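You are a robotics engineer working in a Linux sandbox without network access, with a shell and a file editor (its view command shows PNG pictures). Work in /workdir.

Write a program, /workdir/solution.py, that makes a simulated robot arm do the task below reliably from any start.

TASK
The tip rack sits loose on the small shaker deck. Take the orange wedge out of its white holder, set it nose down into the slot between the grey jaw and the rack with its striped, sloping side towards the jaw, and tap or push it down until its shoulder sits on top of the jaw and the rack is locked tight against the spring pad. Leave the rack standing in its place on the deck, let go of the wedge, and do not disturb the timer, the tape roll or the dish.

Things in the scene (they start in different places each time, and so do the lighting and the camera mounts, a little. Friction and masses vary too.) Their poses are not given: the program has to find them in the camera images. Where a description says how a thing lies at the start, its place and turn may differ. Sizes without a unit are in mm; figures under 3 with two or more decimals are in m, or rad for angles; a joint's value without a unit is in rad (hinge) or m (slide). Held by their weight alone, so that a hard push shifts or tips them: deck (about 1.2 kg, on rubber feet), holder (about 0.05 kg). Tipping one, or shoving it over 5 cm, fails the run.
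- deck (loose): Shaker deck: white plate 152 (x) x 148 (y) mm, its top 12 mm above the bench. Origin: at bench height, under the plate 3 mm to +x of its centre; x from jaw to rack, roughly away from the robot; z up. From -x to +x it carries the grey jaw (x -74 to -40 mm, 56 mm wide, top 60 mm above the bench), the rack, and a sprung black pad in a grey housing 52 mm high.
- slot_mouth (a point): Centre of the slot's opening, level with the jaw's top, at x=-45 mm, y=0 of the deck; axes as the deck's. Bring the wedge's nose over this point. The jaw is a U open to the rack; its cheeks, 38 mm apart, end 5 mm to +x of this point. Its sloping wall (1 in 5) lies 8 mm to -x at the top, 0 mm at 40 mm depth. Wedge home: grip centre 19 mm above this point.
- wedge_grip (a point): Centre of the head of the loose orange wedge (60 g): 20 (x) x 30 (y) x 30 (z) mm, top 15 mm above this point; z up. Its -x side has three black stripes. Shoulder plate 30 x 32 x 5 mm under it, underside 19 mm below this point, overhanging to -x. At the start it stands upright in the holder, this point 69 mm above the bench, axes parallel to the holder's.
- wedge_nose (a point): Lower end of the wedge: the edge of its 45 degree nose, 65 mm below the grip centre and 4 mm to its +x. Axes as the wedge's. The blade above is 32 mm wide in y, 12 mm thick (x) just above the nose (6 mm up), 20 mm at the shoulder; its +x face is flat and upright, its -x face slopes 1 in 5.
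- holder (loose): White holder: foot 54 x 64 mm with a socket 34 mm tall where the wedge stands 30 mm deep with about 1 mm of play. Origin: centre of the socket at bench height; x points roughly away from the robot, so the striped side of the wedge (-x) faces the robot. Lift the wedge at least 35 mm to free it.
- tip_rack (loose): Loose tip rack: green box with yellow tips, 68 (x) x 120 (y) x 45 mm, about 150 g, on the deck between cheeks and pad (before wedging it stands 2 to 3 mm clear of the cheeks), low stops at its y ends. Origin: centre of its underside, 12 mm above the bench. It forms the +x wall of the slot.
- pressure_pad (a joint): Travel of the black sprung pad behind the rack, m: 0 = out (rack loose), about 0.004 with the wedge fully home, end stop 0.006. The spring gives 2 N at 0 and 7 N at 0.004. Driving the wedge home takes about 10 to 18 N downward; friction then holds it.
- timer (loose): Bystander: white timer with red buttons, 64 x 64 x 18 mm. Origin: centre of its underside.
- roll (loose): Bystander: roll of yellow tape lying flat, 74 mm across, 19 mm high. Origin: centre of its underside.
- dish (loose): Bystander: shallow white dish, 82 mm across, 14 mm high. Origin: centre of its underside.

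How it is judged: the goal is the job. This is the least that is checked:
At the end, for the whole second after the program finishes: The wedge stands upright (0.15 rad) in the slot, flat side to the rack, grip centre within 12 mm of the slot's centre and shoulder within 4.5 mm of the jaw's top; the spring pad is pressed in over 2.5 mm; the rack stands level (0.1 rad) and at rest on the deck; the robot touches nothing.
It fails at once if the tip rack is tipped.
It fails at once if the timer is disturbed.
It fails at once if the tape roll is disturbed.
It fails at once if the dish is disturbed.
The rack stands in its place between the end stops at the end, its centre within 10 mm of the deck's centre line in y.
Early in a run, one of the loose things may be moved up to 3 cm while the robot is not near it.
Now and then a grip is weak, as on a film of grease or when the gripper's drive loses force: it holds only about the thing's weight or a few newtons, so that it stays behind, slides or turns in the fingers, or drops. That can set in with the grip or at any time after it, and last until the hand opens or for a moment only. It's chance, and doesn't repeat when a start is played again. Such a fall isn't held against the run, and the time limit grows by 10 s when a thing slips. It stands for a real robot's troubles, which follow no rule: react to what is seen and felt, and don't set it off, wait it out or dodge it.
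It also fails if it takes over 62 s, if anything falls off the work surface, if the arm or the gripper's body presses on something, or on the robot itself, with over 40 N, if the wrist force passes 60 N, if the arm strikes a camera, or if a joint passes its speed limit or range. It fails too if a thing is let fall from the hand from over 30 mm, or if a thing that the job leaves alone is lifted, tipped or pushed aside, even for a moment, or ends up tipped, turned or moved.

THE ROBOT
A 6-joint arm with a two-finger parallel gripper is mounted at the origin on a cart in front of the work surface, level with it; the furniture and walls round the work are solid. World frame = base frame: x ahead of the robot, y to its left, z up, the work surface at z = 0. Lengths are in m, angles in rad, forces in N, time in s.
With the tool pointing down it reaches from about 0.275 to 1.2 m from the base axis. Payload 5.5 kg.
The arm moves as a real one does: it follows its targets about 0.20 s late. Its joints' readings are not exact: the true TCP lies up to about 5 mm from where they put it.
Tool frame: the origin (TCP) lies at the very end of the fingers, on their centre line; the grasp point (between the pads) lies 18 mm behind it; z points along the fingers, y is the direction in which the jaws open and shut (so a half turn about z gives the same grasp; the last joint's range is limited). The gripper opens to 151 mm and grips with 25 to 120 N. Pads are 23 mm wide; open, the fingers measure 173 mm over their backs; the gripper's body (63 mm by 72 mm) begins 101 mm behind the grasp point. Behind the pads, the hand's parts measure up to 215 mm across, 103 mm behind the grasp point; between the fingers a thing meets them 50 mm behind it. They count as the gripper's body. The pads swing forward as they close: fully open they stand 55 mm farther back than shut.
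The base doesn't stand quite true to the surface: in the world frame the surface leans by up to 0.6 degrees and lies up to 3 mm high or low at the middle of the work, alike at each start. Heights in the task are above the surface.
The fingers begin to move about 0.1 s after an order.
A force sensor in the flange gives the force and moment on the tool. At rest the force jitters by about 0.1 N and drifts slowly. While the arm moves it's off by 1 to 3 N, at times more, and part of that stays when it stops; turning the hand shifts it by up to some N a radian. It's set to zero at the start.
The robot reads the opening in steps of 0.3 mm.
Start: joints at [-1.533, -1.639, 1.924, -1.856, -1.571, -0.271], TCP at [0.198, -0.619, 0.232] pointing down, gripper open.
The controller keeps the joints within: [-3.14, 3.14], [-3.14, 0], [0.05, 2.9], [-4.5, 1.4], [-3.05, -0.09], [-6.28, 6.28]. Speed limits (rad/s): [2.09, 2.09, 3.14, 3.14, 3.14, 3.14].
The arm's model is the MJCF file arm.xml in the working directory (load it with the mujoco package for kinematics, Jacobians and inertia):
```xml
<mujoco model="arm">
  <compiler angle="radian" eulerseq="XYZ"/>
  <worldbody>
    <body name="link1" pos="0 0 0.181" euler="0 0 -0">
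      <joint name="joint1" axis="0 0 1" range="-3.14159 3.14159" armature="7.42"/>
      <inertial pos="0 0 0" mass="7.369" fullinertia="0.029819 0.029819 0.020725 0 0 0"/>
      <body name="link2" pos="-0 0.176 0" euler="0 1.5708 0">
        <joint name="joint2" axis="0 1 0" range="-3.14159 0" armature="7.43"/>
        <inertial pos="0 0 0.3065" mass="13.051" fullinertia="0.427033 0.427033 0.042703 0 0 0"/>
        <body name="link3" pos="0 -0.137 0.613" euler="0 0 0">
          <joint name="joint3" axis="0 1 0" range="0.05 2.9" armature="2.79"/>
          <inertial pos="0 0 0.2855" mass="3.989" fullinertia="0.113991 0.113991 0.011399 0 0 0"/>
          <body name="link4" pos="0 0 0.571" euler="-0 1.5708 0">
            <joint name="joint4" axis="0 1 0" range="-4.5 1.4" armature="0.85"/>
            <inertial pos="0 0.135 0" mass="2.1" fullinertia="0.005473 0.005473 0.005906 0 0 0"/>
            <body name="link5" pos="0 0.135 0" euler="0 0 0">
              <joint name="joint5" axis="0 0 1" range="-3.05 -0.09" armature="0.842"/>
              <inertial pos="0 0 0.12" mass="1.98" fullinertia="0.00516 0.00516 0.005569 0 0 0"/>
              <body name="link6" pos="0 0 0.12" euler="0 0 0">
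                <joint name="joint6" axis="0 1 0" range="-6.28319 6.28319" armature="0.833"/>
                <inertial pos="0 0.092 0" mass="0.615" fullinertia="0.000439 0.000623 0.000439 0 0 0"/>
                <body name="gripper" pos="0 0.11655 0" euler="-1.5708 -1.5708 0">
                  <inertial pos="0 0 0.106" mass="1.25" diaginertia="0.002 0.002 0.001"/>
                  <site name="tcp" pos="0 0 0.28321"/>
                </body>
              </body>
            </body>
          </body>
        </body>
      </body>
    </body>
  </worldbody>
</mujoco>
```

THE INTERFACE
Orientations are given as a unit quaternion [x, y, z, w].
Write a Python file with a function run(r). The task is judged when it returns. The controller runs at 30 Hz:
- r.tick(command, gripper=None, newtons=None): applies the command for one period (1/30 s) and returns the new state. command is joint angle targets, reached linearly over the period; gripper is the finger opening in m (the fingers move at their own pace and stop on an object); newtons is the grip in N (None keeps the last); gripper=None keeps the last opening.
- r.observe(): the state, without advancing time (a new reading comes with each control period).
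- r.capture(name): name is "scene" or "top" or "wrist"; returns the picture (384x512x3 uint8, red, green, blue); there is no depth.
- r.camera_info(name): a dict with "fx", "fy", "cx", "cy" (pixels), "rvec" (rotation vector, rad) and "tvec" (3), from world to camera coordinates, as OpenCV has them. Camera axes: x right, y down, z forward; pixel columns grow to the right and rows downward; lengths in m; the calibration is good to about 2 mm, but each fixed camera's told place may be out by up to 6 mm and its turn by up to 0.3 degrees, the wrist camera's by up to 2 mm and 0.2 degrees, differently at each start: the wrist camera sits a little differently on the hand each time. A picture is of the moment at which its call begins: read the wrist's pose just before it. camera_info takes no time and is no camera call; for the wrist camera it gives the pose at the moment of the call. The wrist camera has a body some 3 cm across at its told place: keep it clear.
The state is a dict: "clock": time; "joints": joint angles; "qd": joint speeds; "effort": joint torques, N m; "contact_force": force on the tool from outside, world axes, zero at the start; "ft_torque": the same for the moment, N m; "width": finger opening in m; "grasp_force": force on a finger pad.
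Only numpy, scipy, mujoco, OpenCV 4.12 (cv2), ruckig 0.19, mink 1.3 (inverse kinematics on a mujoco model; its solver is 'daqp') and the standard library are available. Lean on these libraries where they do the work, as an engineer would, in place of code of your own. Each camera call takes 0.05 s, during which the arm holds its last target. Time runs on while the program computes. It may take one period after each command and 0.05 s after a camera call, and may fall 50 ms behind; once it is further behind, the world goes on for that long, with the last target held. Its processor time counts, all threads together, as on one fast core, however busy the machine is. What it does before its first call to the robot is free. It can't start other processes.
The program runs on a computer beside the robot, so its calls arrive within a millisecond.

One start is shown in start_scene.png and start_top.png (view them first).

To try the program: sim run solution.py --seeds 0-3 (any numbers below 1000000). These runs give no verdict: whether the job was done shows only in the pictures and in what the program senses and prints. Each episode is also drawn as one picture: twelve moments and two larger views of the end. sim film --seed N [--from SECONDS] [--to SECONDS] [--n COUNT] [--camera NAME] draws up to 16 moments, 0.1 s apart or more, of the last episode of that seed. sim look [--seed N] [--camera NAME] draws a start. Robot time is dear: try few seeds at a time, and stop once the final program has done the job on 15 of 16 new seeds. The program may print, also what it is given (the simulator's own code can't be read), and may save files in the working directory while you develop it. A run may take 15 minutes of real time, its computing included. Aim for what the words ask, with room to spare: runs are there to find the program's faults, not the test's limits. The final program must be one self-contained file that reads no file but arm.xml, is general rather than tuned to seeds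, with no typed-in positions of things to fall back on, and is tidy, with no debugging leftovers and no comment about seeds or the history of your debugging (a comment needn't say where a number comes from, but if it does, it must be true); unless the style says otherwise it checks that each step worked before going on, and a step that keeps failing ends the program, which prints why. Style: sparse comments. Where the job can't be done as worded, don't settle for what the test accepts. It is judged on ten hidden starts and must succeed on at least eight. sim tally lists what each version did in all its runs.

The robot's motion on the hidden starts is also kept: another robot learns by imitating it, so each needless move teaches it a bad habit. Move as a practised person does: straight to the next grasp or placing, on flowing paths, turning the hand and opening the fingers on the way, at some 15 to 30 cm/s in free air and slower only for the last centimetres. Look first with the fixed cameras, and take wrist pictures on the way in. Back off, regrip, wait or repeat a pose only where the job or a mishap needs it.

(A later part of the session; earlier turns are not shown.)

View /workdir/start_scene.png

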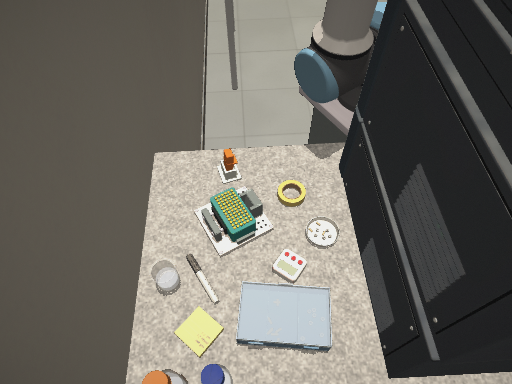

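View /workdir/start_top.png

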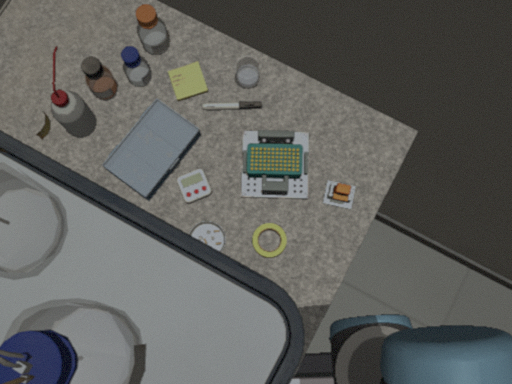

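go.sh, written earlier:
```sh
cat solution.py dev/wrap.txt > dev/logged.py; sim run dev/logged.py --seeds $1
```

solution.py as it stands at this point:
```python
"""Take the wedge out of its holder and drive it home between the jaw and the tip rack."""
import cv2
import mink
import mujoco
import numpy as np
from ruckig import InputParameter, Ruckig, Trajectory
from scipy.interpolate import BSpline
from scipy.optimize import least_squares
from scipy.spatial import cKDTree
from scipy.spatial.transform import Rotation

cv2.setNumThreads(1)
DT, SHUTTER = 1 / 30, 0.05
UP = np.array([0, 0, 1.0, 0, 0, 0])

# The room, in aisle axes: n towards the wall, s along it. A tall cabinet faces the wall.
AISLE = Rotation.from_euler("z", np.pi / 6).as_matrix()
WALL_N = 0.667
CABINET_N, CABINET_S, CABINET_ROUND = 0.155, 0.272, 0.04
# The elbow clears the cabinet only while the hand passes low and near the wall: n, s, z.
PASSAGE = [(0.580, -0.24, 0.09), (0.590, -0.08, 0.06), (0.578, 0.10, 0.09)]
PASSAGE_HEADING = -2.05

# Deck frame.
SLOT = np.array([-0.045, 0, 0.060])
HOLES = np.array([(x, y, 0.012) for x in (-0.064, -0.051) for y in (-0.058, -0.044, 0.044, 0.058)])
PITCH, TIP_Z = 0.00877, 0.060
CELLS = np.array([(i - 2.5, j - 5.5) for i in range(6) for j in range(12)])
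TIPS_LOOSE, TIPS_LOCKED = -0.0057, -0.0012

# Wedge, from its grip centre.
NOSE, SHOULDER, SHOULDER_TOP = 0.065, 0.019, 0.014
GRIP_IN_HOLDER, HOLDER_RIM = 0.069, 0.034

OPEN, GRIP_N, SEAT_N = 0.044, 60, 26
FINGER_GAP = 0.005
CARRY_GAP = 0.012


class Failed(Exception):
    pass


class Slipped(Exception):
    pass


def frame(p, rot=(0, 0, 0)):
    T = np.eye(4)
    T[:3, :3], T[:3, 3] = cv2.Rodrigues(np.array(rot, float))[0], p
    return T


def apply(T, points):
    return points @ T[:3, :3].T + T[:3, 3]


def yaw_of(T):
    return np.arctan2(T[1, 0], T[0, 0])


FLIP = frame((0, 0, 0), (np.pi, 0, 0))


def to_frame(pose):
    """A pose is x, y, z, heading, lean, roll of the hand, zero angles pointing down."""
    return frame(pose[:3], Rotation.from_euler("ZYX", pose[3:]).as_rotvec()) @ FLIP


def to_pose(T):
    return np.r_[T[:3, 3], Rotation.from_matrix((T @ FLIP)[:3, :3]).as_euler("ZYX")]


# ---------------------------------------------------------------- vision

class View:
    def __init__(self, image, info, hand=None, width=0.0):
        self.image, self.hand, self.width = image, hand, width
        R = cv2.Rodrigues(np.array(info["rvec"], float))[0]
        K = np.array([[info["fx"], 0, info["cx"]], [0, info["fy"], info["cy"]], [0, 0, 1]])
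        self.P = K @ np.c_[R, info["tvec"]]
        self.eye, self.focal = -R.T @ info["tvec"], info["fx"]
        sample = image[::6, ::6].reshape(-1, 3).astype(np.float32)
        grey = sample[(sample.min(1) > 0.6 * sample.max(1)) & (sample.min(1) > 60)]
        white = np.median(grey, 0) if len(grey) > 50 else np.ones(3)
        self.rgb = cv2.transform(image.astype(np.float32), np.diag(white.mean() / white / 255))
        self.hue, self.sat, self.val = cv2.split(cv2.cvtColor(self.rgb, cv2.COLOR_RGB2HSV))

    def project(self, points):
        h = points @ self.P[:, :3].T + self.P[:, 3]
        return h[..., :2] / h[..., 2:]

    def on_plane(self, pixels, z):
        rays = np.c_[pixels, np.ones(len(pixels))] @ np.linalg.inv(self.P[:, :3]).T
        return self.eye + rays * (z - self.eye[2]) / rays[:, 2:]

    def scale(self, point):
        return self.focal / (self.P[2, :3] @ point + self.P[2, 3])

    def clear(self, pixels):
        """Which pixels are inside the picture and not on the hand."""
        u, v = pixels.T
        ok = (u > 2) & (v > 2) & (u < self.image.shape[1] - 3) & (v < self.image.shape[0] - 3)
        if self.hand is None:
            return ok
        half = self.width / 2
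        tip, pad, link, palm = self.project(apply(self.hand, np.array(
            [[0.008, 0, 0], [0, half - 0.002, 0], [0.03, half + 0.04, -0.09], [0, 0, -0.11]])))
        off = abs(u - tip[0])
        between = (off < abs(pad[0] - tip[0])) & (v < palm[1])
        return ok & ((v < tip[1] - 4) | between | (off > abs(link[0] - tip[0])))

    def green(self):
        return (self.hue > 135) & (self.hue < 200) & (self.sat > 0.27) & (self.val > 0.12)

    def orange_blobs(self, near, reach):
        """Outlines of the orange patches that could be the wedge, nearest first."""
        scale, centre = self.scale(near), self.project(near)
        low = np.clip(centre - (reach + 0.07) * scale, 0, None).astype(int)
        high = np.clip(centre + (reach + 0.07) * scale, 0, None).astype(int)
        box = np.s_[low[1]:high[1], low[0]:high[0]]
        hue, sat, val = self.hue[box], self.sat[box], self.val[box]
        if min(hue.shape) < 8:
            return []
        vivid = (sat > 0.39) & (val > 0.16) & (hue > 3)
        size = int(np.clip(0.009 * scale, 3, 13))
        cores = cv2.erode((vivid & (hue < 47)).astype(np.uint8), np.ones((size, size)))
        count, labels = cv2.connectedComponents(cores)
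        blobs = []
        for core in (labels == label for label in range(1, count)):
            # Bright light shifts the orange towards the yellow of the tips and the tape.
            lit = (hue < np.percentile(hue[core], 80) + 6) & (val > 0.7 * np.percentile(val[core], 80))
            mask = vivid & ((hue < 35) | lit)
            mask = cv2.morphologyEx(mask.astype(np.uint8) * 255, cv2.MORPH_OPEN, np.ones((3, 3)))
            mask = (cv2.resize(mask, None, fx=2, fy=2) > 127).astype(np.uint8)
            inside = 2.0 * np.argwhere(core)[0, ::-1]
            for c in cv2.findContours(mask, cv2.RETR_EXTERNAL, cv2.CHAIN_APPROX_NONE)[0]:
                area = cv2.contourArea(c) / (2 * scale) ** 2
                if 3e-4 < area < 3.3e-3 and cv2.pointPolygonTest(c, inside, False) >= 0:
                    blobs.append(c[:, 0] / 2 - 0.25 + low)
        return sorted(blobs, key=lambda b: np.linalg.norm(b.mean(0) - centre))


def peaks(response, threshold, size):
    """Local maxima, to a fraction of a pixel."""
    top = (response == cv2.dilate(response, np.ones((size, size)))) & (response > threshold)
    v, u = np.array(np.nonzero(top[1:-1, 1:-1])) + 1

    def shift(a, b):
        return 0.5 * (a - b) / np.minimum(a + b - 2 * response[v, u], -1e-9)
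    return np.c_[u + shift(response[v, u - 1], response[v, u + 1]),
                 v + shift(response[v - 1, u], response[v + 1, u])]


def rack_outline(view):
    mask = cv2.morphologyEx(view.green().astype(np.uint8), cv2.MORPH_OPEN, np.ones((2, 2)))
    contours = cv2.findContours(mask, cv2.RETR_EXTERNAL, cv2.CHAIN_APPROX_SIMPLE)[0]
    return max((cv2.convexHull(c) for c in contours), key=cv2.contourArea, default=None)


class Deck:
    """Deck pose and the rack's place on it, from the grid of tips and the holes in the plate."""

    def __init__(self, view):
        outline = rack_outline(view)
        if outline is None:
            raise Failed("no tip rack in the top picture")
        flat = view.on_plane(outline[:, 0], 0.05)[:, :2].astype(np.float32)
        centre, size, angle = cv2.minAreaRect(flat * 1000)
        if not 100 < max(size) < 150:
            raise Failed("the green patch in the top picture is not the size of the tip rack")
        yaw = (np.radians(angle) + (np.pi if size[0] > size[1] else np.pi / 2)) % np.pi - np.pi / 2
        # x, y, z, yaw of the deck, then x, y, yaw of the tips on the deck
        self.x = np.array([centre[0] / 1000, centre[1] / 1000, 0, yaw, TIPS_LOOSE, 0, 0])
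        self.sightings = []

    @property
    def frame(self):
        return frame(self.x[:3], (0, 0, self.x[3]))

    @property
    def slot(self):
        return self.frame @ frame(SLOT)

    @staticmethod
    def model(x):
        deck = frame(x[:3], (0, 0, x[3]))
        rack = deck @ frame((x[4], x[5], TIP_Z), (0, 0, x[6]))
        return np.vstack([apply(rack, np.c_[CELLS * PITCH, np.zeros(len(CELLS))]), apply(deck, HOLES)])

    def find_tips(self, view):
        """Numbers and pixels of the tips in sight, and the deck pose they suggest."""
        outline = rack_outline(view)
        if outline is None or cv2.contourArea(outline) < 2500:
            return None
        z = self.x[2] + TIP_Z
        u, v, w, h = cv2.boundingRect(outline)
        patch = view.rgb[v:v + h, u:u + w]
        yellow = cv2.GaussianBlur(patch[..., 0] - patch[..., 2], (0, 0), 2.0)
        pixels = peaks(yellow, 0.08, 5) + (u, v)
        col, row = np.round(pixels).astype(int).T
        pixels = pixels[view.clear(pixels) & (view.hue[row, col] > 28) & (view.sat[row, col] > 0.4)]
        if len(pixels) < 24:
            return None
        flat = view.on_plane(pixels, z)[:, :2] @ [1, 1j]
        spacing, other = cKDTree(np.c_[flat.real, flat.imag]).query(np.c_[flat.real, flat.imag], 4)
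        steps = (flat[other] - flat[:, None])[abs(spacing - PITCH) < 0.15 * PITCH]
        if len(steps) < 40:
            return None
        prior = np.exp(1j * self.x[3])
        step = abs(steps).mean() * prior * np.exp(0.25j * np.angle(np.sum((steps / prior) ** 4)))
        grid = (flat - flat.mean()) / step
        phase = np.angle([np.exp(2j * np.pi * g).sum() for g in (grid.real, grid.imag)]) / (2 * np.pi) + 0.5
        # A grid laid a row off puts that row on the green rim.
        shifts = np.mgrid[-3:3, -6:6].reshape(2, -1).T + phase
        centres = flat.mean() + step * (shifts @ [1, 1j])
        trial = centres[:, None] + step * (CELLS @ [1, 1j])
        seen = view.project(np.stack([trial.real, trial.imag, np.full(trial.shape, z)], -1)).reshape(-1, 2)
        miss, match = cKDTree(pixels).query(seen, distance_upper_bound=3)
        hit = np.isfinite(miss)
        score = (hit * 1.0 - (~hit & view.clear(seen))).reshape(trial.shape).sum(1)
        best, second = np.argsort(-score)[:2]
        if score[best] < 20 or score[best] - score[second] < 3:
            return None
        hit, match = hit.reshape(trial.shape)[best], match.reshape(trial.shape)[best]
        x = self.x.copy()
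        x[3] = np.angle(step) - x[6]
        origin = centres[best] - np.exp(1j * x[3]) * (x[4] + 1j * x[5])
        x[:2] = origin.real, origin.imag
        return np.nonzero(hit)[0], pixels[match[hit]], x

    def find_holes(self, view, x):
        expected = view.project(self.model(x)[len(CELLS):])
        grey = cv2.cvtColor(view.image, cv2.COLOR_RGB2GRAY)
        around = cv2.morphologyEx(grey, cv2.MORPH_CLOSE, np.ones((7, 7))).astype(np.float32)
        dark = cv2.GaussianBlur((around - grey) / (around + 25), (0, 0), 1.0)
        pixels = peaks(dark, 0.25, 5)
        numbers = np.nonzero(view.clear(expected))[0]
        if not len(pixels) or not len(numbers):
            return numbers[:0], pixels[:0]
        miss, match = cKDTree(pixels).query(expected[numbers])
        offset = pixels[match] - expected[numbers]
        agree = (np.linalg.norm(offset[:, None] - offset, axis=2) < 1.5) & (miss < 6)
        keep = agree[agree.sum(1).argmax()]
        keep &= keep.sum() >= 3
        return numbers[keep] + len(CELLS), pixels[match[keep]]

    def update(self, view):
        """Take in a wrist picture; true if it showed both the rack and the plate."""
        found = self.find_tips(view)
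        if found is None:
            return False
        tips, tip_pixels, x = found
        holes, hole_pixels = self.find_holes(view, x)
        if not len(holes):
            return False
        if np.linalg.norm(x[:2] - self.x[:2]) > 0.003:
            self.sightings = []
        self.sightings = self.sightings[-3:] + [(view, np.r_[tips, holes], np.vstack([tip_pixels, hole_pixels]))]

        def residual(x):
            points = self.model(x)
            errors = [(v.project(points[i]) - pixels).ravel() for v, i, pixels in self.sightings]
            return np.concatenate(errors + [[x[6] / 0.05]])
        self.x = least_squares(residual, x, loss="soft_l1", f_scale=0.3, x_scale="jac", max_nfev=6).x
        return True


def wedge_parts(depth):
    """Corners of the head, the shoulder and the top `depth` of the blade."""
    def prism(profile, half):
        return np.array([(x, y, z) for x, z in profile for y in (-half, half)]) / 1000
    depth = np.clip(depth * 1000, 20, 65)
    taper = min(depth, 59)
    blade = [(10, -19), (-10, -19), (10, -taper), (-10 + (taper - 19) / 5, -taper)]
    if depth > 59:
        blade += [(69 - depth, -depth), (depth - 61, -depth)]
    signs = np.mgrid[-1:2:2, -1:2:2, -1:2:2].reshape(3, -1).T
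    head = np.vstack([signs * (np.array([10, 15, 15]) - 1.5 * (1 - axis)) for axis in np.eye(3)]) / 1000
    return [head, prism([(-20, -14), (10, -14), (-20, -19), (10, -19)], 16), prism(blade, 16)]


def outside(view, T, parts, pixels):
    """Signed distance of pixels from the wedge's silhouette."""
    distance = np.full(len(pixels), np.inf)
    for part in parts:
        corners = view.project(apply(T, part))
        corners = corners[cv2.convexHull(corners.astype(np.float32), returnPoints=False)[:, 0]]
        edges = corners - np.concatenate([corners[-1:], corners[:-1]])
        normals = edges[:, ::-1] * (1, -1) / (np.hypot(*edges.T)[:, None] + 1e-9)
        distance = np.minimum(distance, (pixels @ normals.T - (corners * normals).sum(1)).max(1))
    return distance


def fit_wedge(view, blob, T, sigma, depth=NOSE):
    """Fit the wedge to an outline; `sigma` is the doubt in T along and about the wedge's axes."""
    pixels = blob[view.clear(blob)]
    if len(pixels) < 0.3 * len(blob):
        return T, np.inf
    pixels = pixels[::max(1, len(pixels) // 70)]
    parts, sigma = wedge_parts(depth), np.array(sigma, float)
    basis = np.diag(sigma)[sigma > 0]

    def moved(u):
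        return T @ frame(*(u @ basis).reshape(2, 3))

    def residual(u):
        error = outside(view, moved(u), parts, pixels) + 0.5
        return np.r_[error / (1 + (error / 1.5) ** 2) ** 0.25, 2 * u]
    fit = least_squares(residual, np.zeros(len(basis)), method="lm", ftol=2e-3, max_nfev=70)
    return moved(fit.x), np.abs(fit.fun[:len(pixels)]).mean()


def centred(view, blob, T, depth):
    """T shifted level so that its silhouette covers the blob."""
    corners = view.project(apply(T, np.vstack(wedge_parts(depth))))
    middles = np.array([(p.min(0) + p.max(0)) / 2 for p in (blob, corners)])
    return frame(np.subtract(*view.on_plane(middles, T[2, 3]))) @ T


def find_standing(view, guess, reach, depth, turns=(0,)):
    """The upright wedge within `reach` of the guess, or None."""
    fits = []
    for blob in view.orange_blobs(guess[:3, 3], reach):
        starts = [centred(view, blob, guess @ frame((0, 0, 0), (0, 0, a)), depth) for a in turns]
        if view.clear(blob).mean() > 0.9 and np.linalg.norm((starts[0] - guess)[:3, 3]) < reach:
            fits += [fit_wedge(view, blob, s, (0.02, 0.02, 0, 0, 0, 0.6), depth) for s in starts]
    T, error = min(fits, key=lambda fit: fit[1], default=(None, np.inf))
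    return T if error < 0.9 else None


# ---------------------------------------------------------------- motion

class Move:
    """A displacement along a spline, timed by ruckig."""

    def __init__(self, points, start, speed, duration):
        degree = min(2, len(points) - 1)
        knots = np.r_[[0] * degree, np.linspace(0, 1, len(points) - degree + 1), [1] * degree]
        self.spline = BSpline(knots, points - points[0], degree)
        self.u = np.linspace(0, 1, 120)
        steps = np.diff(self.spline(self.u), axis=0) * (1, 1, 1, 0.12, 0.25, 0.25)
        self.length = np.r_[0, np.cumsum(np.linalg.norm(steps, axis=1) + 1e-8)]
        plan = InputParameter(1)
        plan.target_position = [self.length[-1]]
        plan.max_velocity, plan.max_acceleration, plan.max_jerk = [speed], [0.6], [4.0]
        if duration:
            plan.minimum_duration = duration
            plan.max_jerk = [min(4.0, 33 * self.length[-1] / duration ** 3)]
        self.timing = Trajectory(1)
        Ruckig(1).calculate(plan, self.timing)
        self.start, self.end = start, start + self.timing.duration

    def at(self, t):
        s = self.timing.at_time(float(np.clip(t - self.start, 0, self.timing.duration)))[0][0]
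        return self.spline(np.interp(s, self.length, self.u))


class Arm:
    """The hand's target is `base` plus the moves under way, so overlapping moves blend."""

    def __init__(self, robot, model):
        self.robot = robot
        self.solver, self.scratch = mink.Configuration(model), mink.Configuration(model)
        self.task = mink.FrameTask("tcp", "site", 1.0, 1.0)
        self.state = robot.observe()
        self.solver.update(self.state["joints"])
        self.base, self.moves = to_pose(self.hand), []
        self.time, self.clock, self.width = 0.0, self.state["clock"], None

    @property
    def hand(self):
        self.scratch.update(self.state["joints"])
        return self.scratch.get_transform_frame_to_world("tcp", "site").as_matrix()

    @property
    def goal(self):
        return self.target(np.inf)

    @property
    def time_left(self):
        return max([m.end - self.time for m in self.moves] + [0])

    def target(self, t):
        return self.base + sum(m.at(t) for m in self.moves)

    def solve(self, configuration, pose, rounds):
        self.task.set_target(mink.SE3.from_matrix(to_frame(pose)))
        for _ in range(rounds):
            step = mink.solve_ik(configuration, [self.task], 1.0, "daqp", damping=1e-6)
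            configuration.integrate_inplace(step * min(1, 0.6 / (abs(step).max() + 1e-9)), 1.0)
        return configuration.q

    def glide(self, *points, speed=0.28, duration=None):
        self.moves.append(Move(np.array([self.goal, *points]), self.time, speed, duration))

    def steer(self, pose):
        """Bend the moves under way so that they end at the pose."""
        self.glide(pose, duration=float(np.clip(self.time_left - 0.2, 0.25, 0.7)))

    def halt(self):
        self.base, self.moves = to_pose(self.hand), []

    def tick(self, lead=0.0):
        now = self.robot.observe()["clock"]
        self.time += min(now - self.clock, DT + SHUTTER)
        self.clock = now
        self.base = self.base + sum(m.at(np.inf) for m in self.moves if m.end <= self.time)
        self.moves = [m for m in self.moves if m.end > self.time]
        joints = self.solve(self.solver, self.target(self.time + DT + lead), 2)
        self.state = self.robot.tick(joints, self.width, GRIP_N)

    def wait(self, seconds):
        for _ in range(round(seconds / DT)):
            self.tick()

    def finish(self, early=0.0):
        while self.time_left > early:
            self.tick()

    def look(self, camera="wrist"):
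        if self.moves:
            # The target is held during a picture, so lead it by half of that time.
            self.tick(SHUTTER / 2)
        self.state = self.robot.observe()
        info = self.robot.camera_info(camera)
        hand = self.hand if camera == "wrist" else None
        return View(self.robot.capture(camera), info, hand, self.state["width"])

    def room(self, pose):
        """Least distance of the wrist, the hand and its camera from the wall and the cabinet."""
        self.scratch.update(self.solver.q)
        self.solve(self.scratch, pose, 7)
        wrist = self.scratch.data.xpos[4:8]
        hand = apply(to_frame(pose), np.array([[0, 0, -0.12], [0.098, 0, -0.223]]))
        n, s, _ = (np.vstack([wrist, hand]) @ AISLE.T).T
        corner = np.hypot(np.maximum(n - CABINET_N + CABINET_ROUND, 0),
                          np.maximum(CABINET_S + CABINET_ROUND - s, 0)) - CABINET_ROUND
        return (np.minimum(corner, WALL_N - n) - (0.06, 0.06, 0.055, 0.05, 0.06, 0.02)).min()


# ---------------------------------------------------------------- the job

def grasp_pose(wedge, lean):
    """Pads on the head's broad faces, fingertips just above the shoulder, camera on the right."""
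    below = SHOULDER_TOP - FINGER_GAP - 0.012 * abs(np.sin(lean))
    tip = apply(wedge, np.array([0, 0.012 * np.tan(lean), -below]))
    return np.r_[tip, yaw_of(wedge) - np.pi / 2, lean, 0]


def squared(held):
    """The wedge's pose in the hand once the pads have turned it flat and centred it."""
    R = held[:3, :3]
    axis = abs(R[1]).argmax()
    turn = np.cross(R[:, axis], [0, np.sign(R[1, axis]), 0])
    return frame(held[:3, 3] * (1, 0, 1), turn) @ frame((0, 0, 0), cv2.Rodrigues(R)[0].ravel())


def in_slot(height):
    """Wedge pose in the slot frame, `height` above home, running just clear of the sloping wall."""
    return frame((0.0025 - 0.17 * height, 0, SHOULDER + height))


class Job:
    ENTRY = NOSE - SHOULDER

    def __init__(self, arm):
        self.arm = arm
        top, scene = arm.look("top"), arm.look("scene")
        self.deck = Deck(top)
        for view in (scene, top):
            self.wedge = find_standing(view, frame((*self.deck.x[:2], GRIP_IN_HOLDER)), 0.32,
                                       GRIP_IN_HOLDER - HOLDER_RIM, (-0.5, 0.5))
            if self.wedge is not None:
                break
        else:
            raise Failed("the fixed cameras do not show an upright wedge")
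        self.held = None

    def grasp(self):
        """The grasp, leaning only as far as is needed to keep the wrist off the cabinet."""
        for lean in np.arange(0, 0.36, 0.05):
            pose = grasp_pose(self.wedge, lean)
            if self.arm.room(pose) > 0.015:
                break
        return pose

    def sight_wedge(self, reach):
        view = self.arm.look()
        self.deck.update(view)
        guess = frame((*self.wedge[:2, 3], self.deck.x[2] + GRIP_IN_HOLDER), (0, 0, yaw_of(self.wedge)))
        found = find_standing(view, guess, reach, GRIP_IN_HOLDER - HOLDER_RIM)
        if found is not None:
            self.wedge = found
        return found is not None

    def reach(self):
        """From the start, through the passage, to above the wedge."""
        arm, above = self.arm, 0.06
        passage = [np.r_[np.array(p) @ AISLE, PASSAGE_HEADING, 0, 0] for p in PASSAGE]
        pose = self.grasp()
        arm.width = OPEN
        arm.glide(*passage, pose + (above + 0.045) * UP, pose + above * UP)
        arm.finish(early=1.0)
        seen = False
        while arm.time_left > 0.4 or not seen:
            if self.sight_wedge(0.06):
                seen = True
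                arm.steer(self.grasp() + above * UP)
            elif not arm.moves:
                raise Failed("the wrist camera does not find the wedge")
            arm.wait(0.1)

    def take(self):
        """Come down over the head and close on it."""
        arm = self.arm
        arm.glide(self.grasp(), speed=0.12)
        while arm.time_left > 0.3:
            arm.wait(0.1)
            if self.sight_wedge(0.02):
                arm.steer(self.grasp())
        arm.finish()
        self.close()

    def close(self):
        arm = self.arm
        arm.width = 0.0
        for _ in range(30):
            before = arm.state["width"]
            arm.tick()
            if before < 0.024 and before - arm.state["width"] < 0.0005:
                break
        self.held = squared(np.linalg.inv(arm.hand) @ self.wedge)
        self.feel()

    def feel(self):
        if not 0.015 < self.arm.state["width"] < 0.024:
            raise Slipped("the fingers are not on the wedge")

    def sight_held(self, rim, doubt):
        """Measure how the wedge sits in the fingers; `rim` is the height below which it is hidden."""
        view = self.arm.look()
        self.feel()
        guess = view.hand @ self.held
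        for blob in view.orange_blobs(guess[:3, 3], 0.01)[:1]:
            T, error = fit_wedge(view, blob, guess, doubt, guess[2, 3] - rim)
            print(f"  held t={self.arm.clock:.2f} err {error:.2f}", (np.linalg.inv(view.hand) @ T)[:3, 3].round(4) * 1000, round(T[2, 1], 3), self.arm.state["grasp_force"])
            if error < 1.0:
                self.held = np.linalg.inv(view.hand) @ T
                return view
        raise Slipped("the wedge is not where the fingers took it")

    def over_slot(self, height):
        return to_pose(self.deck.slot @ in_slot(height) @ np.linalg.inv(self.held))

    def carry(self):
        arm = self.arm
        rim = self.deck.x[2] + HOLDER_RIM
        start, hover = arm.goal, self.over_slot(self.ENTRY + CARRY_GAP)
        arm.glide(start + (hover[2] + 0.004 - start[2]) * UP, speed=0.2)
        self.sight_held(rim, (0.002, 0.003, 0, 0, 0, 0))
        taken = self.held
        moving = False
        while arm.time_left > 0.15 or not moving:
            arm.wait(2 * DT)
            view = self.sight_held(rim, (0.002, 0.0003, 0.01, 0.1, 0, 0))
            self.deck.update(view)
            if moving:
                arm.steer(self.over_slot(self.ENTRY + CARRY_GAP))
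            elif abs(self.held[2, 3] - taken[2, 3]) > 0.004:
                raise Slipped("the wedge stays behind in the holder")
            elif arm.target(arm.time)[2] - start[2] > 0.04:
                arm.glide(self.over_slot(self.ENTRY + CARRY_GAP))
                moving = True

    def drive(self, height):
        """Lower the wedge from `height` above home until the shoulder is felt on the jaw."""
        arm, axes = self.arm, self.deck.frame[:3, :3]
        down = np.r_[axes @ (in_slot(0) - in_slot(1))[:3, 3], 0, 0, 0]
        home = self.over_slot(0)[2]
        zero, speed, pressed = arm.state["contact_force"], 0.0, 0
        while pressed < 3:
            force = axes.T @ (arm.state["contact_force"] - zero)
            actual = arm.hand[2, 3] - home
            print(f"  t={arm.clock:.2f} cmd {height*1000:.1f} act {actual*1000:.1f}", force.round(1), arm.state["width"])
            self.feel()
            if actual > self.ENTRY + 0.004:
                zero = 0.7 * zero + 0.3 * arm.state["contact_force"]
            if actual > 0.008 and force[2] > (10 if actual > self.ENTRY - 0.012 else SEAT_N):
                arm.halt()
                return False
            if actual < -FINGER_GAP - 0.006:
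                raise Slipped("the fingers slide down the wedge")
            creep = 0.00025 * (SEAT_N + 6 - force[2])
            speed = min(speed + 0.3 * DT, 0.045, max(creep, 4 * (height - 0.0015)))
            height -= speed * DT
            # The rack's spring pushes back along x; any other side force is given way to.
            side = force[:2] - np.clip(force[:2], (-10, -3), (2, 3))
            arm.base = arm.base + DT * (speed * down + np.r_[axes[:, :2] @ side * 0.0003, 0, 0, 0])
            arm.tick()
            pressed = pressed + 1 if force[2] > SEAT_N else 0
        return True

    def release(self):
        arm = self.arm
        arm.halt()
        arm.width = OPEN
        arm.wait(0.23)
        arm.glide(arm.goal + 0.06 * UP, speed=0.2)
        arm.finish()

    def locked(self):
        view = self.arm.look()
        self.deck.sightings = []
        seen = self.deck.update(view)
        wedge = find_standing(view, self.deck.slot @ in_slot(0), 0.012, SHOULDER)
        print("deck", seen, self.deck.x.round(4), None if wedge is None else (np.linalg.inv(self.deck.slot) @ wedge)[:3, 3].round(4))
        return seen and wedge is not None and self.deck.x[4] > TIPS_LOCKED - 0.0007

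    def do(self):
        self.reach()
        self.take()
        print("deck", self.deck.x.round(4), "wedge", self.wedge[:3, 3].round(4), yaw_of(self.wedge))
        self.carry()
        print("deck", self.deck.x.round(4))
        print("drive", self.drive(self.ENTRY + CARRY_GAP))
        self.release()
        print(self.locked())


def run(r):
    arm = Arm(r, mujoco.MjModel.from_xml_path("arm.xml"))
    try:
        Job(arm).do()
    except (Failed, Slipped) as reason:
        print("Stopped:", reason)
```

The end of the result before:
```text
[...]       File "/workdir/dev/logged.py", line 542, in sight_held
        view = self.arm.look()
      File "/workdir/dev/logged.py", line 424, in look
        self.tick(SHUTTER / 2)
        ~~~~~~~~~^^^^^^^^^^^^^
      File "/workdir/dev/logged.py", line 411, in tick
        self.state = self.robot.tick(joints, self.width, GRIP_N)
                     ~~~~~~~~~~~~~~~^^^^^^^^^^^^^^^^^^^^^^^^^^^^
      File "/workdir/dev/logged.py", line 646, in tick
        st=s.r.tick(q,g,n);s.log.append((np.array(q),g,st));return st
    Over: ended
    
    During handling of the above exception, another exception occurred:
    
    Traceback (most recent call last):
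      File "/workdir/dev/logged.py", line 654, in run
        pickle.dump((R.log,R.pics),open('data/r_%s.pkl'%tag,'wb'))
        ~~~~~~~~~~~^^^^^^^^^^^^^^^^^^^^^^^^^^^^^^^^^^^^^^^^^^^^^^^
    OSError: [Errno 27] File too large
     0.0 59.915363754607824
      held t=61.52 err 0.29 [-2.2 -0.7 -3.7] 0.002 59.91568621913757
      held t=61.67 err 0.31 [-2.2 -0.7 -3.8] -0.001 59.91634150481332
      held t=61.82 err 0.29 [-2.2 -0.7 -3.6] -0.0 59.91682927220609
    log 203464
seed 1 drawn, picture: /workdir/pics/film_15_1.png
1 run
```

```bash
cd /workdir; rm -f data/r_*; python - <<'E'
s=open('solution.py').read()
s=s.replace('''        return max([m.end - self.time for m in self.moves] + [0])''','''        return self.arrival - self.time''')
s=s.replace("self.base, self.moves = to_pose(self.hand), []\n        self.time,","self.base, self.moves, self.arrival = to_pose(self.hand), [], 0.0\n        self.time,")
s=s.replace('''    def glide(self, *points, speed=0.28, duration=None):
        self.moves.append(Move(np.array([self.goal, *points]), self.time, speed, duration))
''','''    def glide(self, *points, speed=0.28):
        self.moves.append(Move(np.array([self.goal, *points]), self.time, speed))
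        self.arrival = max(self.arrival, self.moves[-1].end)
''').replace('''        self.glide(pose, duration=float(np.clip(self.time_left - 0.2, 0.25, 0.7)))''','''        duration = float(np.clip(self.time_left - 0.2, 0.25, 0.7))
        self.moves.append(Move(np.array([self.goal, pose]), self.time, 0.2, duration))''')
s=s.replace("start, speed, duration):","start, speed, duration=None):")
s=s.replace('''    def halt(self):
        self.base, self.moves = to_pose(self.hand), []''','''    def halt(self):
        self.base, self.moves, self.arrival = to_pose(self.hand), [], self.time''')
s=s.replace('''    def finish(self, early=0.0):
        while self.time_left > early:''','''    def finish(self, early=None):
        while self.moves and (early is None or self.time_left > early):''')
s=s.replace('''        guess = view.hand @ self.held
''','''        guess = view.hand @ self.taken
''').replace("self.held = squared(","self.held = self.taken = squared(").replace("        taken = self.held\n","        self.taken = self.held\n").replace("- taken[2, 3]","- self.taken[2, 3]")
s=s.replace('''            self.wedge = found
''','''            self.wedge = found
        print(f"  wedge t={self.arm.clock:.2f}", None if found is None else (found[:3, 3].round(4), round(yaw_of(found), 3)), self.deck.x.round(4))
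''')
open('solution.py','w').write(s)
E
sed -i 's/s.pics.append((n,st,s.i,im))/s.pics.append((n,st,s.i,im)) if len(s.pics)<110 else 0/' dev/wrap.txt; bash dev/go.sh 1 | head -220
```

```text
seed 1: ran (12.12 s)
  peaks (forces smoothed over 0.04 s; joint_speed as a share of its limit): {'wrist_N': 38.68, 'joint_speed': 0.34}
  printed:
      wedge t=2.97 None [ 0.636   0.063   0.      0.2628 -0.0057  0.      0.    ]
      wedge t=3.15 None [ 0.636   0.063   0.      0.2628 -0.0057  0.      0.    ]
      wedge t=3.33 None [ 0.636   0.063   0.      0.2628 -0.0057  0.      0.    ]
      wedge t=3.52 (array([0.507 , 0.0654, 0.0717]), np.float64(0.263)) [ 0.6498  0.0582  0.0027  0.2739 -0.0057 -0.0005  0.0013]
      wedge t=3.80 (array([0.5082, 0.0664, 0.0719]), np.float64(0.232)) [ 0.6501  0.0582  0.0029  0.2715 -0.0057 -0.0004  0.0014]
      wedge t=3.98 (array([0.5081, 0.0665, 0.0721]), np.float64(0.255)) [ 0.6501  0.0581  0.0031  0.2719 -0.0058 -0.0004  0.0013]
      wedge t=4.17 (array([0.5079, 0.0664, 0.0722]), np.float64(0.256)) [ 0.6501  0.0581  0.0032  0.2722 -0.0058 -0.0004  0.0013]
      wedge t=4.35 (array([0.508 , 0.0659, 0.0724]), np.float64(0.262)) [ 0.6501  0.0582  0.0034  0.2729 -0.0058 -0.0005  0.0013]
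    deck [ 0.6501  0.0582  0.0034  0.2729 -0.0058 -0.0005  0.0013] wedge [0.508  0.0659 0.0724] 0.2622771767407769
      held t=4.97 err 0.56 [ 0.4 -0.8 -8.4] -0.0 60.12406768142682
      held t=5.12 err 0.57 [ 0.4 -0.8 -8.4] -0.013 59.788458454186184
      held t=5.27 err 0.61 [ 0.3 -0.9 -8.3] -0.016 59.90119001789935
      held t=5.42 err 0.54 [ 0.3 -1.  -8.5] -0.006 59.909909284378955
      held t=5.57 err 0.38 [ 0.3 -0.8 -8.7] 0.017 59.909126047150494
      held t=5.72 err 0.38 [ 0.3 -0.1 -8.6] 0.014 60.59205651283264
      held t=5.87 err 0.41 [ 0.3 -0.3 -8.6] 0.016 27.639339566230774
      held t=6.02 err 0.43 [ 0.3 -0.3 -8.6] 0.004 26.69156402349472
      held t=6.17 err 0.38 [ 0.4 -0.3 -8.6] -0.005 26.684819161891937
      held t=6.32 err 0.36 [ 0.4 -0.6 -8.6] -0.011 26.683078408241272
    deck [ 0.6501  0.0579  0.0032  0.2723 -0.0058 -0.0005  0.0011]
      t=6.32 cmd 58.0 act 58.6 [0. 0. 0.] 0.018564
      t=6.40 cmd 57.7 act 58.3 [1.3 0.8 1.1] 0.018564
      t=6.43 cmd 57.0 act 58.2 [ 0.1  0.1 -0.1] 0.018564
      t=6.47 cmd 56.0 act 58.1 [ 0.  -0.4  0.2] 0.018564
      t=6.50 cmd 54.7 act 57.9 [-0.2  0.3  0.3] 0.018564
      t=6.53 cmd 53.2 act 57.6 [-0.2  0.5  0.5] 0.018564
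      t=6.57 cmd 51.7 act 57.2 [-0.   0.1  0.1] 0.018564
      t=6.60 cmd 50.2 act 56.5 [-0.1 -0.3  0.6] 0.018564
      t=6.63 cmd 48.7 act 55.7 [-0.7 -0.3  1. ] 0.018564
      t=6.67 cmd 47.2 act 54.7 [-1.2 -0.8  0.3] 0.018564
      t=6.70 cmd 45.7 act 53.5 [-0.4 -0.5  0.3] 0.018564
      t=6.73 cmd 44.2 act 52.3 [0.2 0.  0.1] 0.018564
      t=6.77 cmd 42.7 act 50.9 [ 0.1  0.9 -1.5] 0.018564
      t=6.80 cmd 41.2 act 49.6 [ 0.2  0.5 -1.1] 0.018564
      t=6.83 cmd 39.7 act 48.2 [ 1.   0.5 -0.1] 0.018564
      t=6.87 cmd 38.2 act 46.7 [ 0.3  0.1 -0.4] 0.018564
      t=6.90 cmd 36.7 act 45.3 [-0.4  0.6 -0.2] 0.018564
      t=6.93 cmd 35.2 act 43.8 [-0.   0.6  0.8] 0.018564
      t=6.97 cmd 33.7 act 42.3 [0.2 0.1 0.1] 0.018564
      t=7.00 cmd 32.2 act 40.8 [ 0.7  0.  -0.1] 0.018564
      t=7.03 cmd 30.7 act 39.3 [ 0.5 -0.4 -0.1] 0.018564
      t=7.07 cmd 29.2 act 37.8 [-0.   0.4  0.2] 0.018564
      t=7.10 cmd 27.7 act 36.3 [-0.   0.9  0.8] 0.018564
      t=7.13 cmd 26.2 act 34.8 [ 0.   0.8 -0.3] 0.018564
      t=7.17 cmd 24.7 act 33.3 [-0.3  0.4 -0.3] 0.018564
      t=7.20 cmd 23.2 act 31.8 [ 0.1 -0.4 -0.6] 0.018564
      t=7.23 cmd 21.7 act 30.4 [ 0.1 -0.6 -0.2] 0.018564
      t=7.27 cmd 20.2 act 28.8 [-0.2 -0.6 -0.6] 0.018564
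      t=7.30 cmd 18.7 act 27.3 [-0.5  0.1  0.4] 0.018564
      t=7.33 cmd 17.2 act 25.8 [-1.   0.   0.8] 0.018564
      t=7.37 cmd 15.7 act 24.3 [-0.3 -0.4  0.2] 0.018564
      t=7.40 cmd 14.2 act 22.8 [-0.3  0.2  0.7] 0.018564
      t=7.43 cmd 12.7 act 21.3 [-1.1 -0.4  1.3] 0.018564
      t=7.47 cmd 11.2 act 19.8 [-1.7  0.1  1.9] 0.018564
      t=7.50 cmd 9.9 act 18.3 [-1.8  0.1  1. ] 0.018564
      t=7.53 cmd 8.8 act 16.8 [-2.3  0.   1.4] 0.018564
      t=7.57 cmd 7.8 act 15.3 [-1.5  0.2  1.7] 0.018564
      t=7.60 cmd 7.0 act 13.9 [-1.8  0.3  2. ] 0.018564
      t=7.63 cmd 6.2 act 12.6 [-2.  -0.9  2.2] 0.018564
      t=7.67 cmd 5.6 act 11.3 [-1.8 -0.3  2.6] 0.018564
      t=7.70 cmd 5.1 act 10.2 [-2.1 -0.   3.4] 0.018564
      t=7.73 cmd 4.6 act 9.1 [-1.9 -0.4  3.5] 0.018564
      t=7.77 cmd 4.2 act 8.2 [-2.4  0.   4. ] 0.018564
      t=7.80 cmd 3.8 act 7.4 [-2.4  0.5  3.6] 0.018564
      t=7.83 cmd 3.5 act 6.7 [-2.3  0.2  3.3] 0.018564
      t=7.87 cmd 3.2 act 6.0 [-2.2 -0.   3.4] 0.018564
      t=7.90 cmd 3.0 act 5.4 [-2.1 -0.2  3.8] 0.018564
      t=7.93 cmd 2.8 act 4.9 [-1.7 -0.2  3.7] 0.018564
      t=7.97 cmd 2.5 act 4.5 [-2.4  0.1  4. ] 0.018564
      t=8.00 cmd 2.3 act 4.1 [-2.5 -0.   3.5] 0.018564
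      t=8.03 cmd 2.1 act 3.7 [-2.6  0.6  3.5] 0.018564
      t=8.07 cmd 1.8 act 3.4 [-2.9  0.   4. ] 0.018564
      t=8.10 cmd 1.6 act 3.1 [-2.6  0.2  3.7] 0.018837000000000003
      t=8.13 cmd 1.4 act 2.8 [-2.7 -0.   3.7] 0.018837000000000003
      t=8.17 cmd 1.1 act 2.6 [-2.5  0.5  3.4] 0.018837000000000003
      t=8.20 cmd 0.9 act 2.3 [-2.7  0.4  3.3] 0.018837000000000003
      t=8.23 cmd 0.6 act 2.1 [-3.2  0.1  3.3] 0.018837000000000003
      t=8.27 cmd 0.4 act 1.8 [-3.3  0.3  4.1] 0.018837000000000003
      t=8.30 cmd 0.2 act 1.6 [-3.3 -0.1  3.8] 0.018837000000000003
      t=8.33 cmd -0.1 act 1.3 [-3.7  0.1  4.1] 0.018837000000000003
      t=8.37 cmd -0.3 act 1.0 [-3.  -0.   3.9] 0.018837000000000003
      t=8.40 cmd -0.5 act 0.8 [-3.2  0.4  3.6] 0.018837000000000003
      t=8.43 cmd -0.8 act 0.6 [-3.4 -0.   3.5] 0.018837000000000003
      t=8.47 cmd -1.0 act 0.4 [-3.1  0.1  3.7] 0.018837000000000003
      t=8.50 cmd -1.2 act 0.1 [-3.8  0.1  3.8] 0.018837000000000003
      t=8.53 cmd -1.5 act -0.1 [-3.9  0.2  3.5] 0.018837000000000003
      t=8.57 cmd -1.7 act -0.4 [-3.8  0.7  3.4] 0.018837000000000003
      t=8.60 cmd -2.0 act -0.6 [-4.   0.4  3.9] 0.018837000000000003
      t=8.63 cmd -2.2 act -0.9 [-4.2  0.5  3.6] 0.018837000000000003
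      t=8.67 cmd -2.4 act -1.1 [-4.1  0.2  3.5] 0.018837000000000003
      t=8.70 cmd -2.7 act -1.3 [-3.7 -0.   3.4] 0.018837000000000003
      t=8.73 cmd -2.9 act -1.6 [-3.8 -0.1  3.7] 0.018837000000000003
      t=8.77 cmd -3.1 act -1.8 [-4.2  0.2  3.3] 0.018837000000000003
      t=8.80 cmd -3.4 act -2.1 [-4.3  0.2  3.9] 0.018837000000000003
      t=8.83 cmd -3.6 act -2.3 [-4.7  0.2  3.9] 0.018837000000000003
      t=8.87 cmd -3.8 act -2.6 [-4.6  0.2  3.8] 0.018837000000000003
      t=8.90 cmd -4.1 act -2.8 [-5.   0.3  3.3] 0.018837000000000003
      t=8.93 cmd -4.3 act -3.1 [-4.8  0.   3.7] 0.018837000000000003
      t=8.97 cmd -4.6 act -3.3 [-4.8  0.   3.6] 0.018837000000000003
      t=9.00 cmd -4.8 act -3.5 [-4.7 -0.3  3.4] 0.018837000000000003
      t=9.03 cmd -5.0 act -3.8 [-5.   0.4  3.5] 0.018837000000000003
      t=9.07 cmd -5.3 act -4.1 [-5.2  0.1  3.5] 0.018837000000000003
      t=9.10 cmd -5.5 act -4.3 [-5.3  0.2  3.6] 0.018837000000000003
      t=9.13 cmd -5.7 act -4.5 [-5.6 -0.2  3.6] 0.018837000000000003
      t=9.17 cmd -6.0 act -4.8 [-5.1  0.2  3.7] 0.018837000000000003
      t=9.20 cmd -6.2 act -5.0 [-5.2  0.3  4. ] 0.018837000000000003
      t=9.23 cmd -6.4 act -5.3 [-5.2  0.3  3.6] 0.018837000000000003
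      t=9.27 cmd -6.7 act -5.5 [-5.4  0.4  3.8] 0.018837000000000003
      t=9.30 cmd -6.9 act -5.8 [-5.7  0.2  3.8] 0.018837000000000003
      t=9.33 cmd -7.2 act -6.0 [-5.8 -0.1  3.8] 0.018837000000000003
      t=9.37 cmd -7.4 act -6.3 [-6.   0.3  3.2] 0.018837000000000003
      t=9.40 cmd -7.6 act -6.5 [-5.9  0.3  3.6] 0.019110000000000002
      t=9.43 cmd -7.9 act -6.5 [-7.5  1.5 12.8] 0.017745
      t=9.47 cmd -8.0 act -6.6 [-10.6   2.5  17.8] 0.017745
      t=9.50 cmd -8.1 act -6.7 [-12.4   3.   21.9] 0.017745
      t=9.53 cmd -8.2 act -6.8 [-13.4   3.4  25.8] 0.017745
      t=9.57 cmd -8.3 act -6.8 [-14.4   4.1  28.8] 0.017745
      t=9.60 cmd -8.3 act -6.8 [-15.2   4.4  30.7] 0.017745
      t=9.63 cmd -8.3 act -6.8 [-15.5   4.4  32.5] 0.017745
    drive True
    deck True [ 0.6494  0.057   0.0024  0.264  -0.0002  0.0002  0.0087] [ 0.0028 -0.0004  0.019 ]
    True
    log 203464
seed 1 drawn, picture: /workdir/pics/film_16_1.png
1 run
```

```bash
cd /workdir; sim film --seed 1 --from 6.4 --to 10.2 --n 12 --camera wrist; sim film --seed 1 --from 6.4 --to 10.2 --n 12 --camera scene
```

View /workdir/pics/film_16_1.png

```text
picture: /workdir/pics/part_0_1.png
picture: /workdir/pics/part_1_1.png
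```

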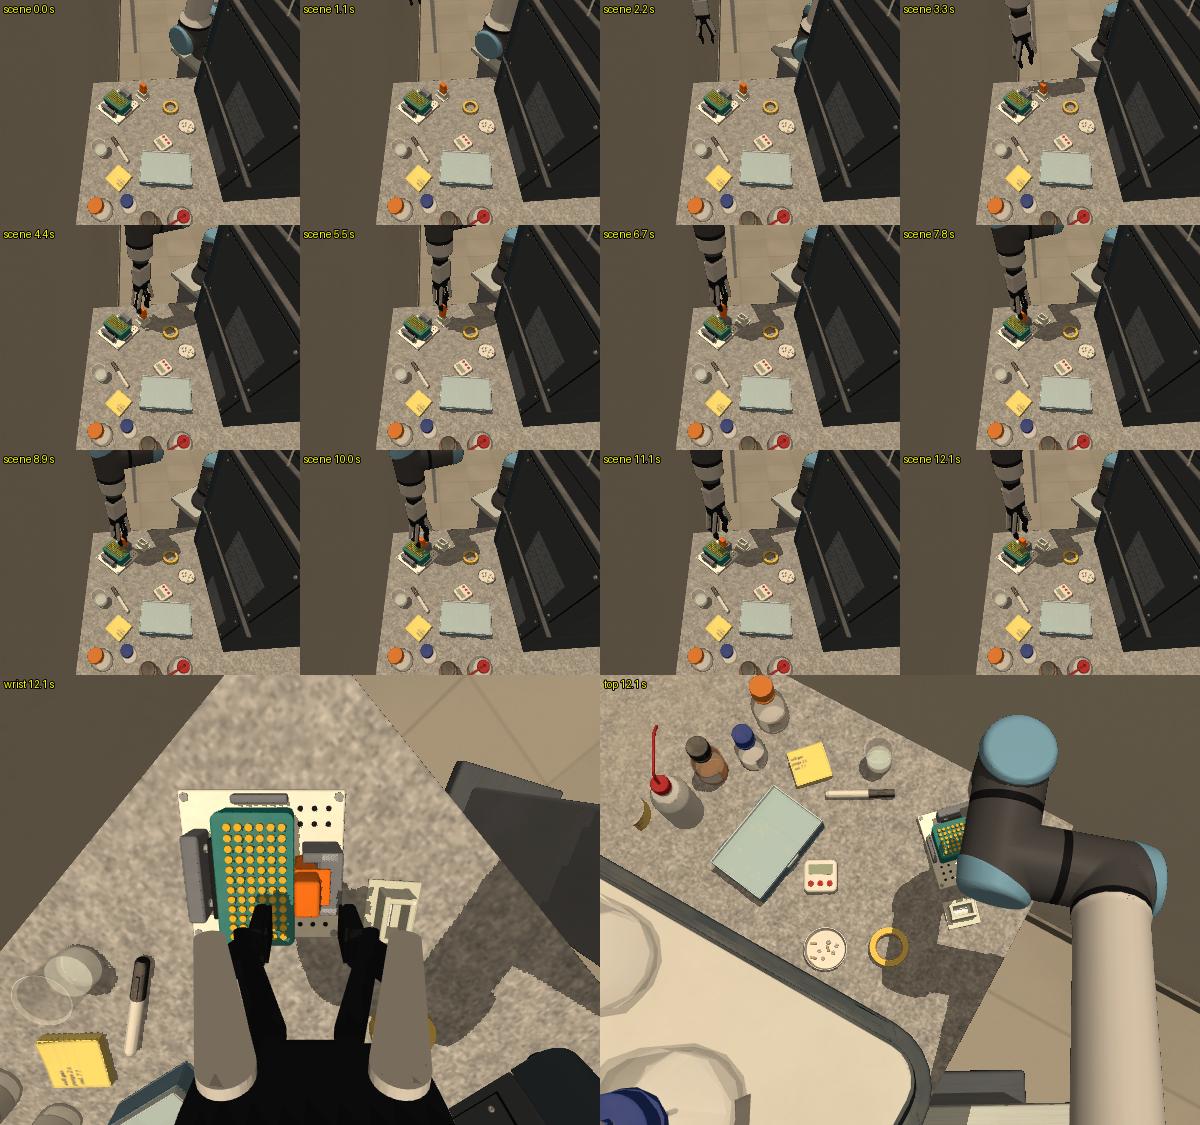

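View /workdir/pics/part_0_1.png

```bash
cd /workdir; python - <<'E'
import pickle,numpy as np
log,pics=pickle.load(open('data/r_203464.pkl','rb'))
for q,g,s in log:
    if 4.5<s['clock']<6.4 or 9.3<s['clock']<10.4: print(round(s['clock'],2),g,round(s['width'],4),round(s['grasp_force'],1),s['contact_force'].round(1))
E
```

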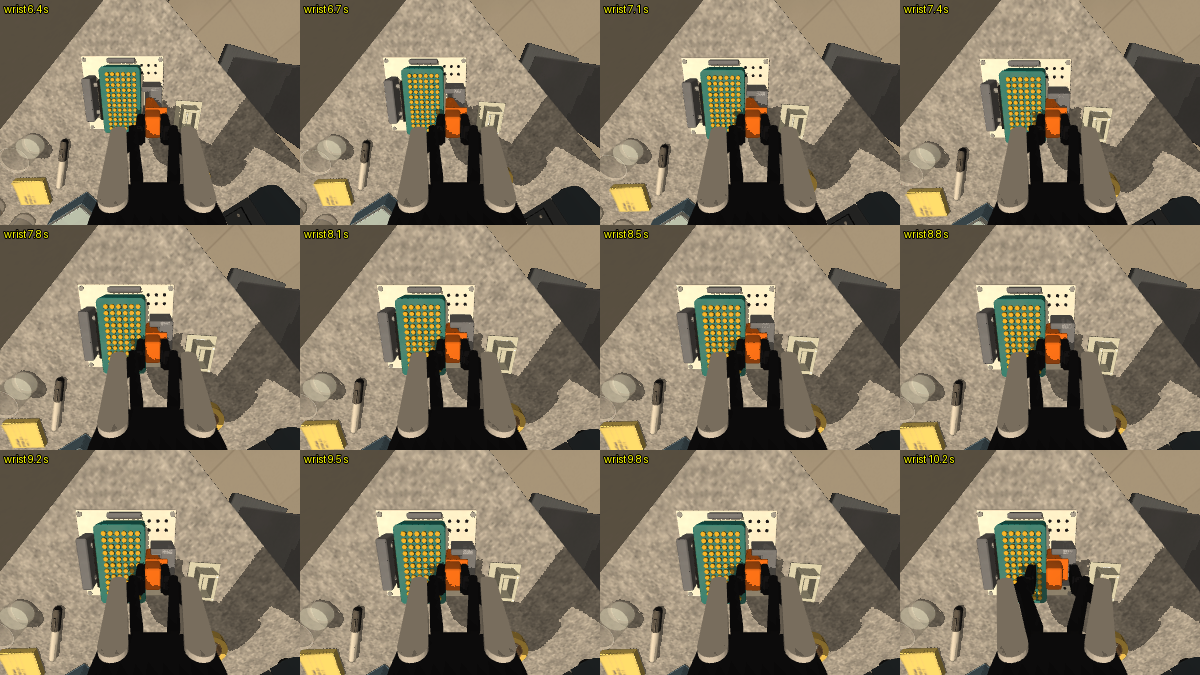

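```text
4.53 0.044 0.044 0.0 [ 0.3  0.2 -0.5]
4.57 0.044 0.044 0.0 [ 0.4  0.2 -0.3]
4.6 0.044 0.044 0.0 [ 0.5 -0.2 -0. ]
4.63 0.044 0.044 0.0 [ 0.7  0.2 -0.2]
4.67 0.0 0.044 0.0 [ 0.  -0.4 -0.3]
4.7 0.0 0.044 0.0 [-0.2 -0.4 -0.3]
4.73 0.0 0.044 0.0 [-0.  -0.   0.2]
4.77 0.0 0.0401 0.0 [ 0.   0.5 -0.1]
4.8 0.0 0.0349 0.0 [0.1 0.5 0.3]
4.83 0.0 0.0298 0.0 [-0.1  0.2  0.3]
4.87 0.0 0.0243 0.2 [-0.2 -0.2  0.4]
4.9 0.0 0.0194 17.4 [0.4 1.3 9. ]
4.93 0.0 0.0169 60.0 [-0.4  0.3  8.6]
4.97 0.0 0.0169 60.1 [-1.7  0.3  8.2]
5.0 0.0 0.0169 60.1 [-1.7  0.1  8.6]
5.08 0.0 0.0169 59.8 [-1.3  0.7  6.7]
5.12 0.0 0.0169 59.6 [-0.3  0.3  5.1]
5.15 0.0 0.0169 59.8 [0.4 0.3 1.7]
5.23 0.0 0.0169 59.9 [-0.1  1.1 -1.2]
5.27 0.0 0.0169 59.9 [ 0.2  0.4 -1.6]
5.3 0.0 0.0169 59.9 [-0.3 -0.5 -1.7]
5.38 0.0 0.0169 59.9 [-0.8 -0.6 -1.8]
5.42 0.0 0.0169 59.9 [ 0.3 -0.4 -1.8]
5.45 0.0 0.0169 59.9 [ 0.2 -0.1 -2.3]
5.53 0.0 0.0169 59.9 [0.5 0.  0.4]
5.57 0.0 0.0169 59.9 [2.2 0.7 1.1]
5.6 0.0 0.0169 59.9 [-0.6  1.  -1.4]
5.68 0.0 0.0169 59.9 [-0.2  0.4 -0.7]
5.72 0.0 0.0169 59.9 [-1.3  0.1 -0.6]
5.75 0.0 0.0167 60.6 [-1.6  1.7 -0.4]
5.83 0.0 0.0183 31.4 [-0.1 -0.   0.2]
5.87 0.0 0.0186 29.6 [-0.4  0.   0.3]
5.9 0.0 0.0186 27.6 [-2.3  0.9 -0.2]
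5.98 0.0 0.0186 26.7 [-1.8 -1.2 -0.8]
6.02 0.0 0.0186 26.7 [-0.3  0.8 -0.4]
6.05 0.0 0.0186 26.7 [-0.2 -0.7  0.7]
6.13 0.0 0.0186 26.7 [ 1.6  0.7 -0.8]
6.17 0.0 0.0186 26.7 [ 1.  -0.5 -0.4]
6.2 0.0 0.0186 26.7 [-0.5  1.4  0.1]
6.28 0.0 0.0186 26.7 [ 1.  -0.1 -0.8]
6.32 0.0 0.0186 26.7 [ 0.3 -0.2 -1.3]
6.35 0.0 0.0186 26.7 [ 0.  -0.3 -1.2]
9.33 0.0 0.0188 26.7 [-5.9 -1.5  3.5]
9.37 0.0 0.0188 26.7 [-5.9 -1.8  3.5]
9.4 0.0 0.0188 26.7 [-6.2 -1.5  2.9]
9.43 0.0 0.0191 26.7 [-6.1 -1.5  3.3]
9.47 0.0 0.0177 59.7 [-8.  -0.8 12.5]
9.5 0.0 0.0177 60.5 [-11.2  -0.6  17.5]
9.53 0.0 0.0177 61.0 [-13.1  -0.6  21.5]
9.57 0.0 0.0177 61.4 [-14.1  -0.5  25.4]
9.6 0.0 0.0177 61.7 [-15.3  -0.1  28.5]
9.63 0.0 0.0177 61.9 [-16.1  -0.   30.3]
9.67 0.0 0.0177 62.1 [-16.4  -0.1  32.2]
9.7 0.0 0.0177 62.3 [-17.5   0.   34.1]
9.73 0.044 0.0177 62.4 [-17.8   0.1  35.1]
9.77 0.044 0.0177 62.4 [-17.9   0.1  35.6]
9.8 0.044 0.0177 62.0 [-16.3  -0.1  30.7]
9.83 0.044 0.0216 2.3 [-2.  -0.   3.4]
9.87 0.044 0.0268 0.0 [-0.3 -0.1 -0.2]
9.9 0.044 0.0319 0.0 [-0.2 -0.1  0.2]
9.93 0.044 0.0374 0.0 [0.2 0.4 0.2]
9.97 0.044 0.0426 0.0 [-0.3 -0.   0. ]
10.0 0.044 0.044 0.0 [-0.1  0.1 -0. ]
10.03 0.044 0.044 0.0 [-0.1  0.   0. ]
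10.07 0.044 0.044 0.0 [ 0.   0.2 -0.3]
10.1 0.044 0.044 0.0 [-0.   0.1 -0.5]
10.13 0.044 0.044 0.0 [-0.1 -0.1 -0.2]
10.17 0.044 0.044 0.0 [-0.1  0.2  0.2]
10.2 0.044 0.044 0.0 [0.3 0.1 0. ]
10.23 0.044 0.044 0.0 [ 0.  -0.2 -0. ]
10.27 0.044 0.044 0.0 [ 0.7 -0.5 -0.3]
10.3 0.044 0.044 0.0 [ 1.3 -0.8 -0.9]
10.33 0.044 0.044 0.0 [ 0.7 -0.6 -1.2]
10.37 0.044 0.044 0.0 [ 0.2 -0.4 -0.4]
```

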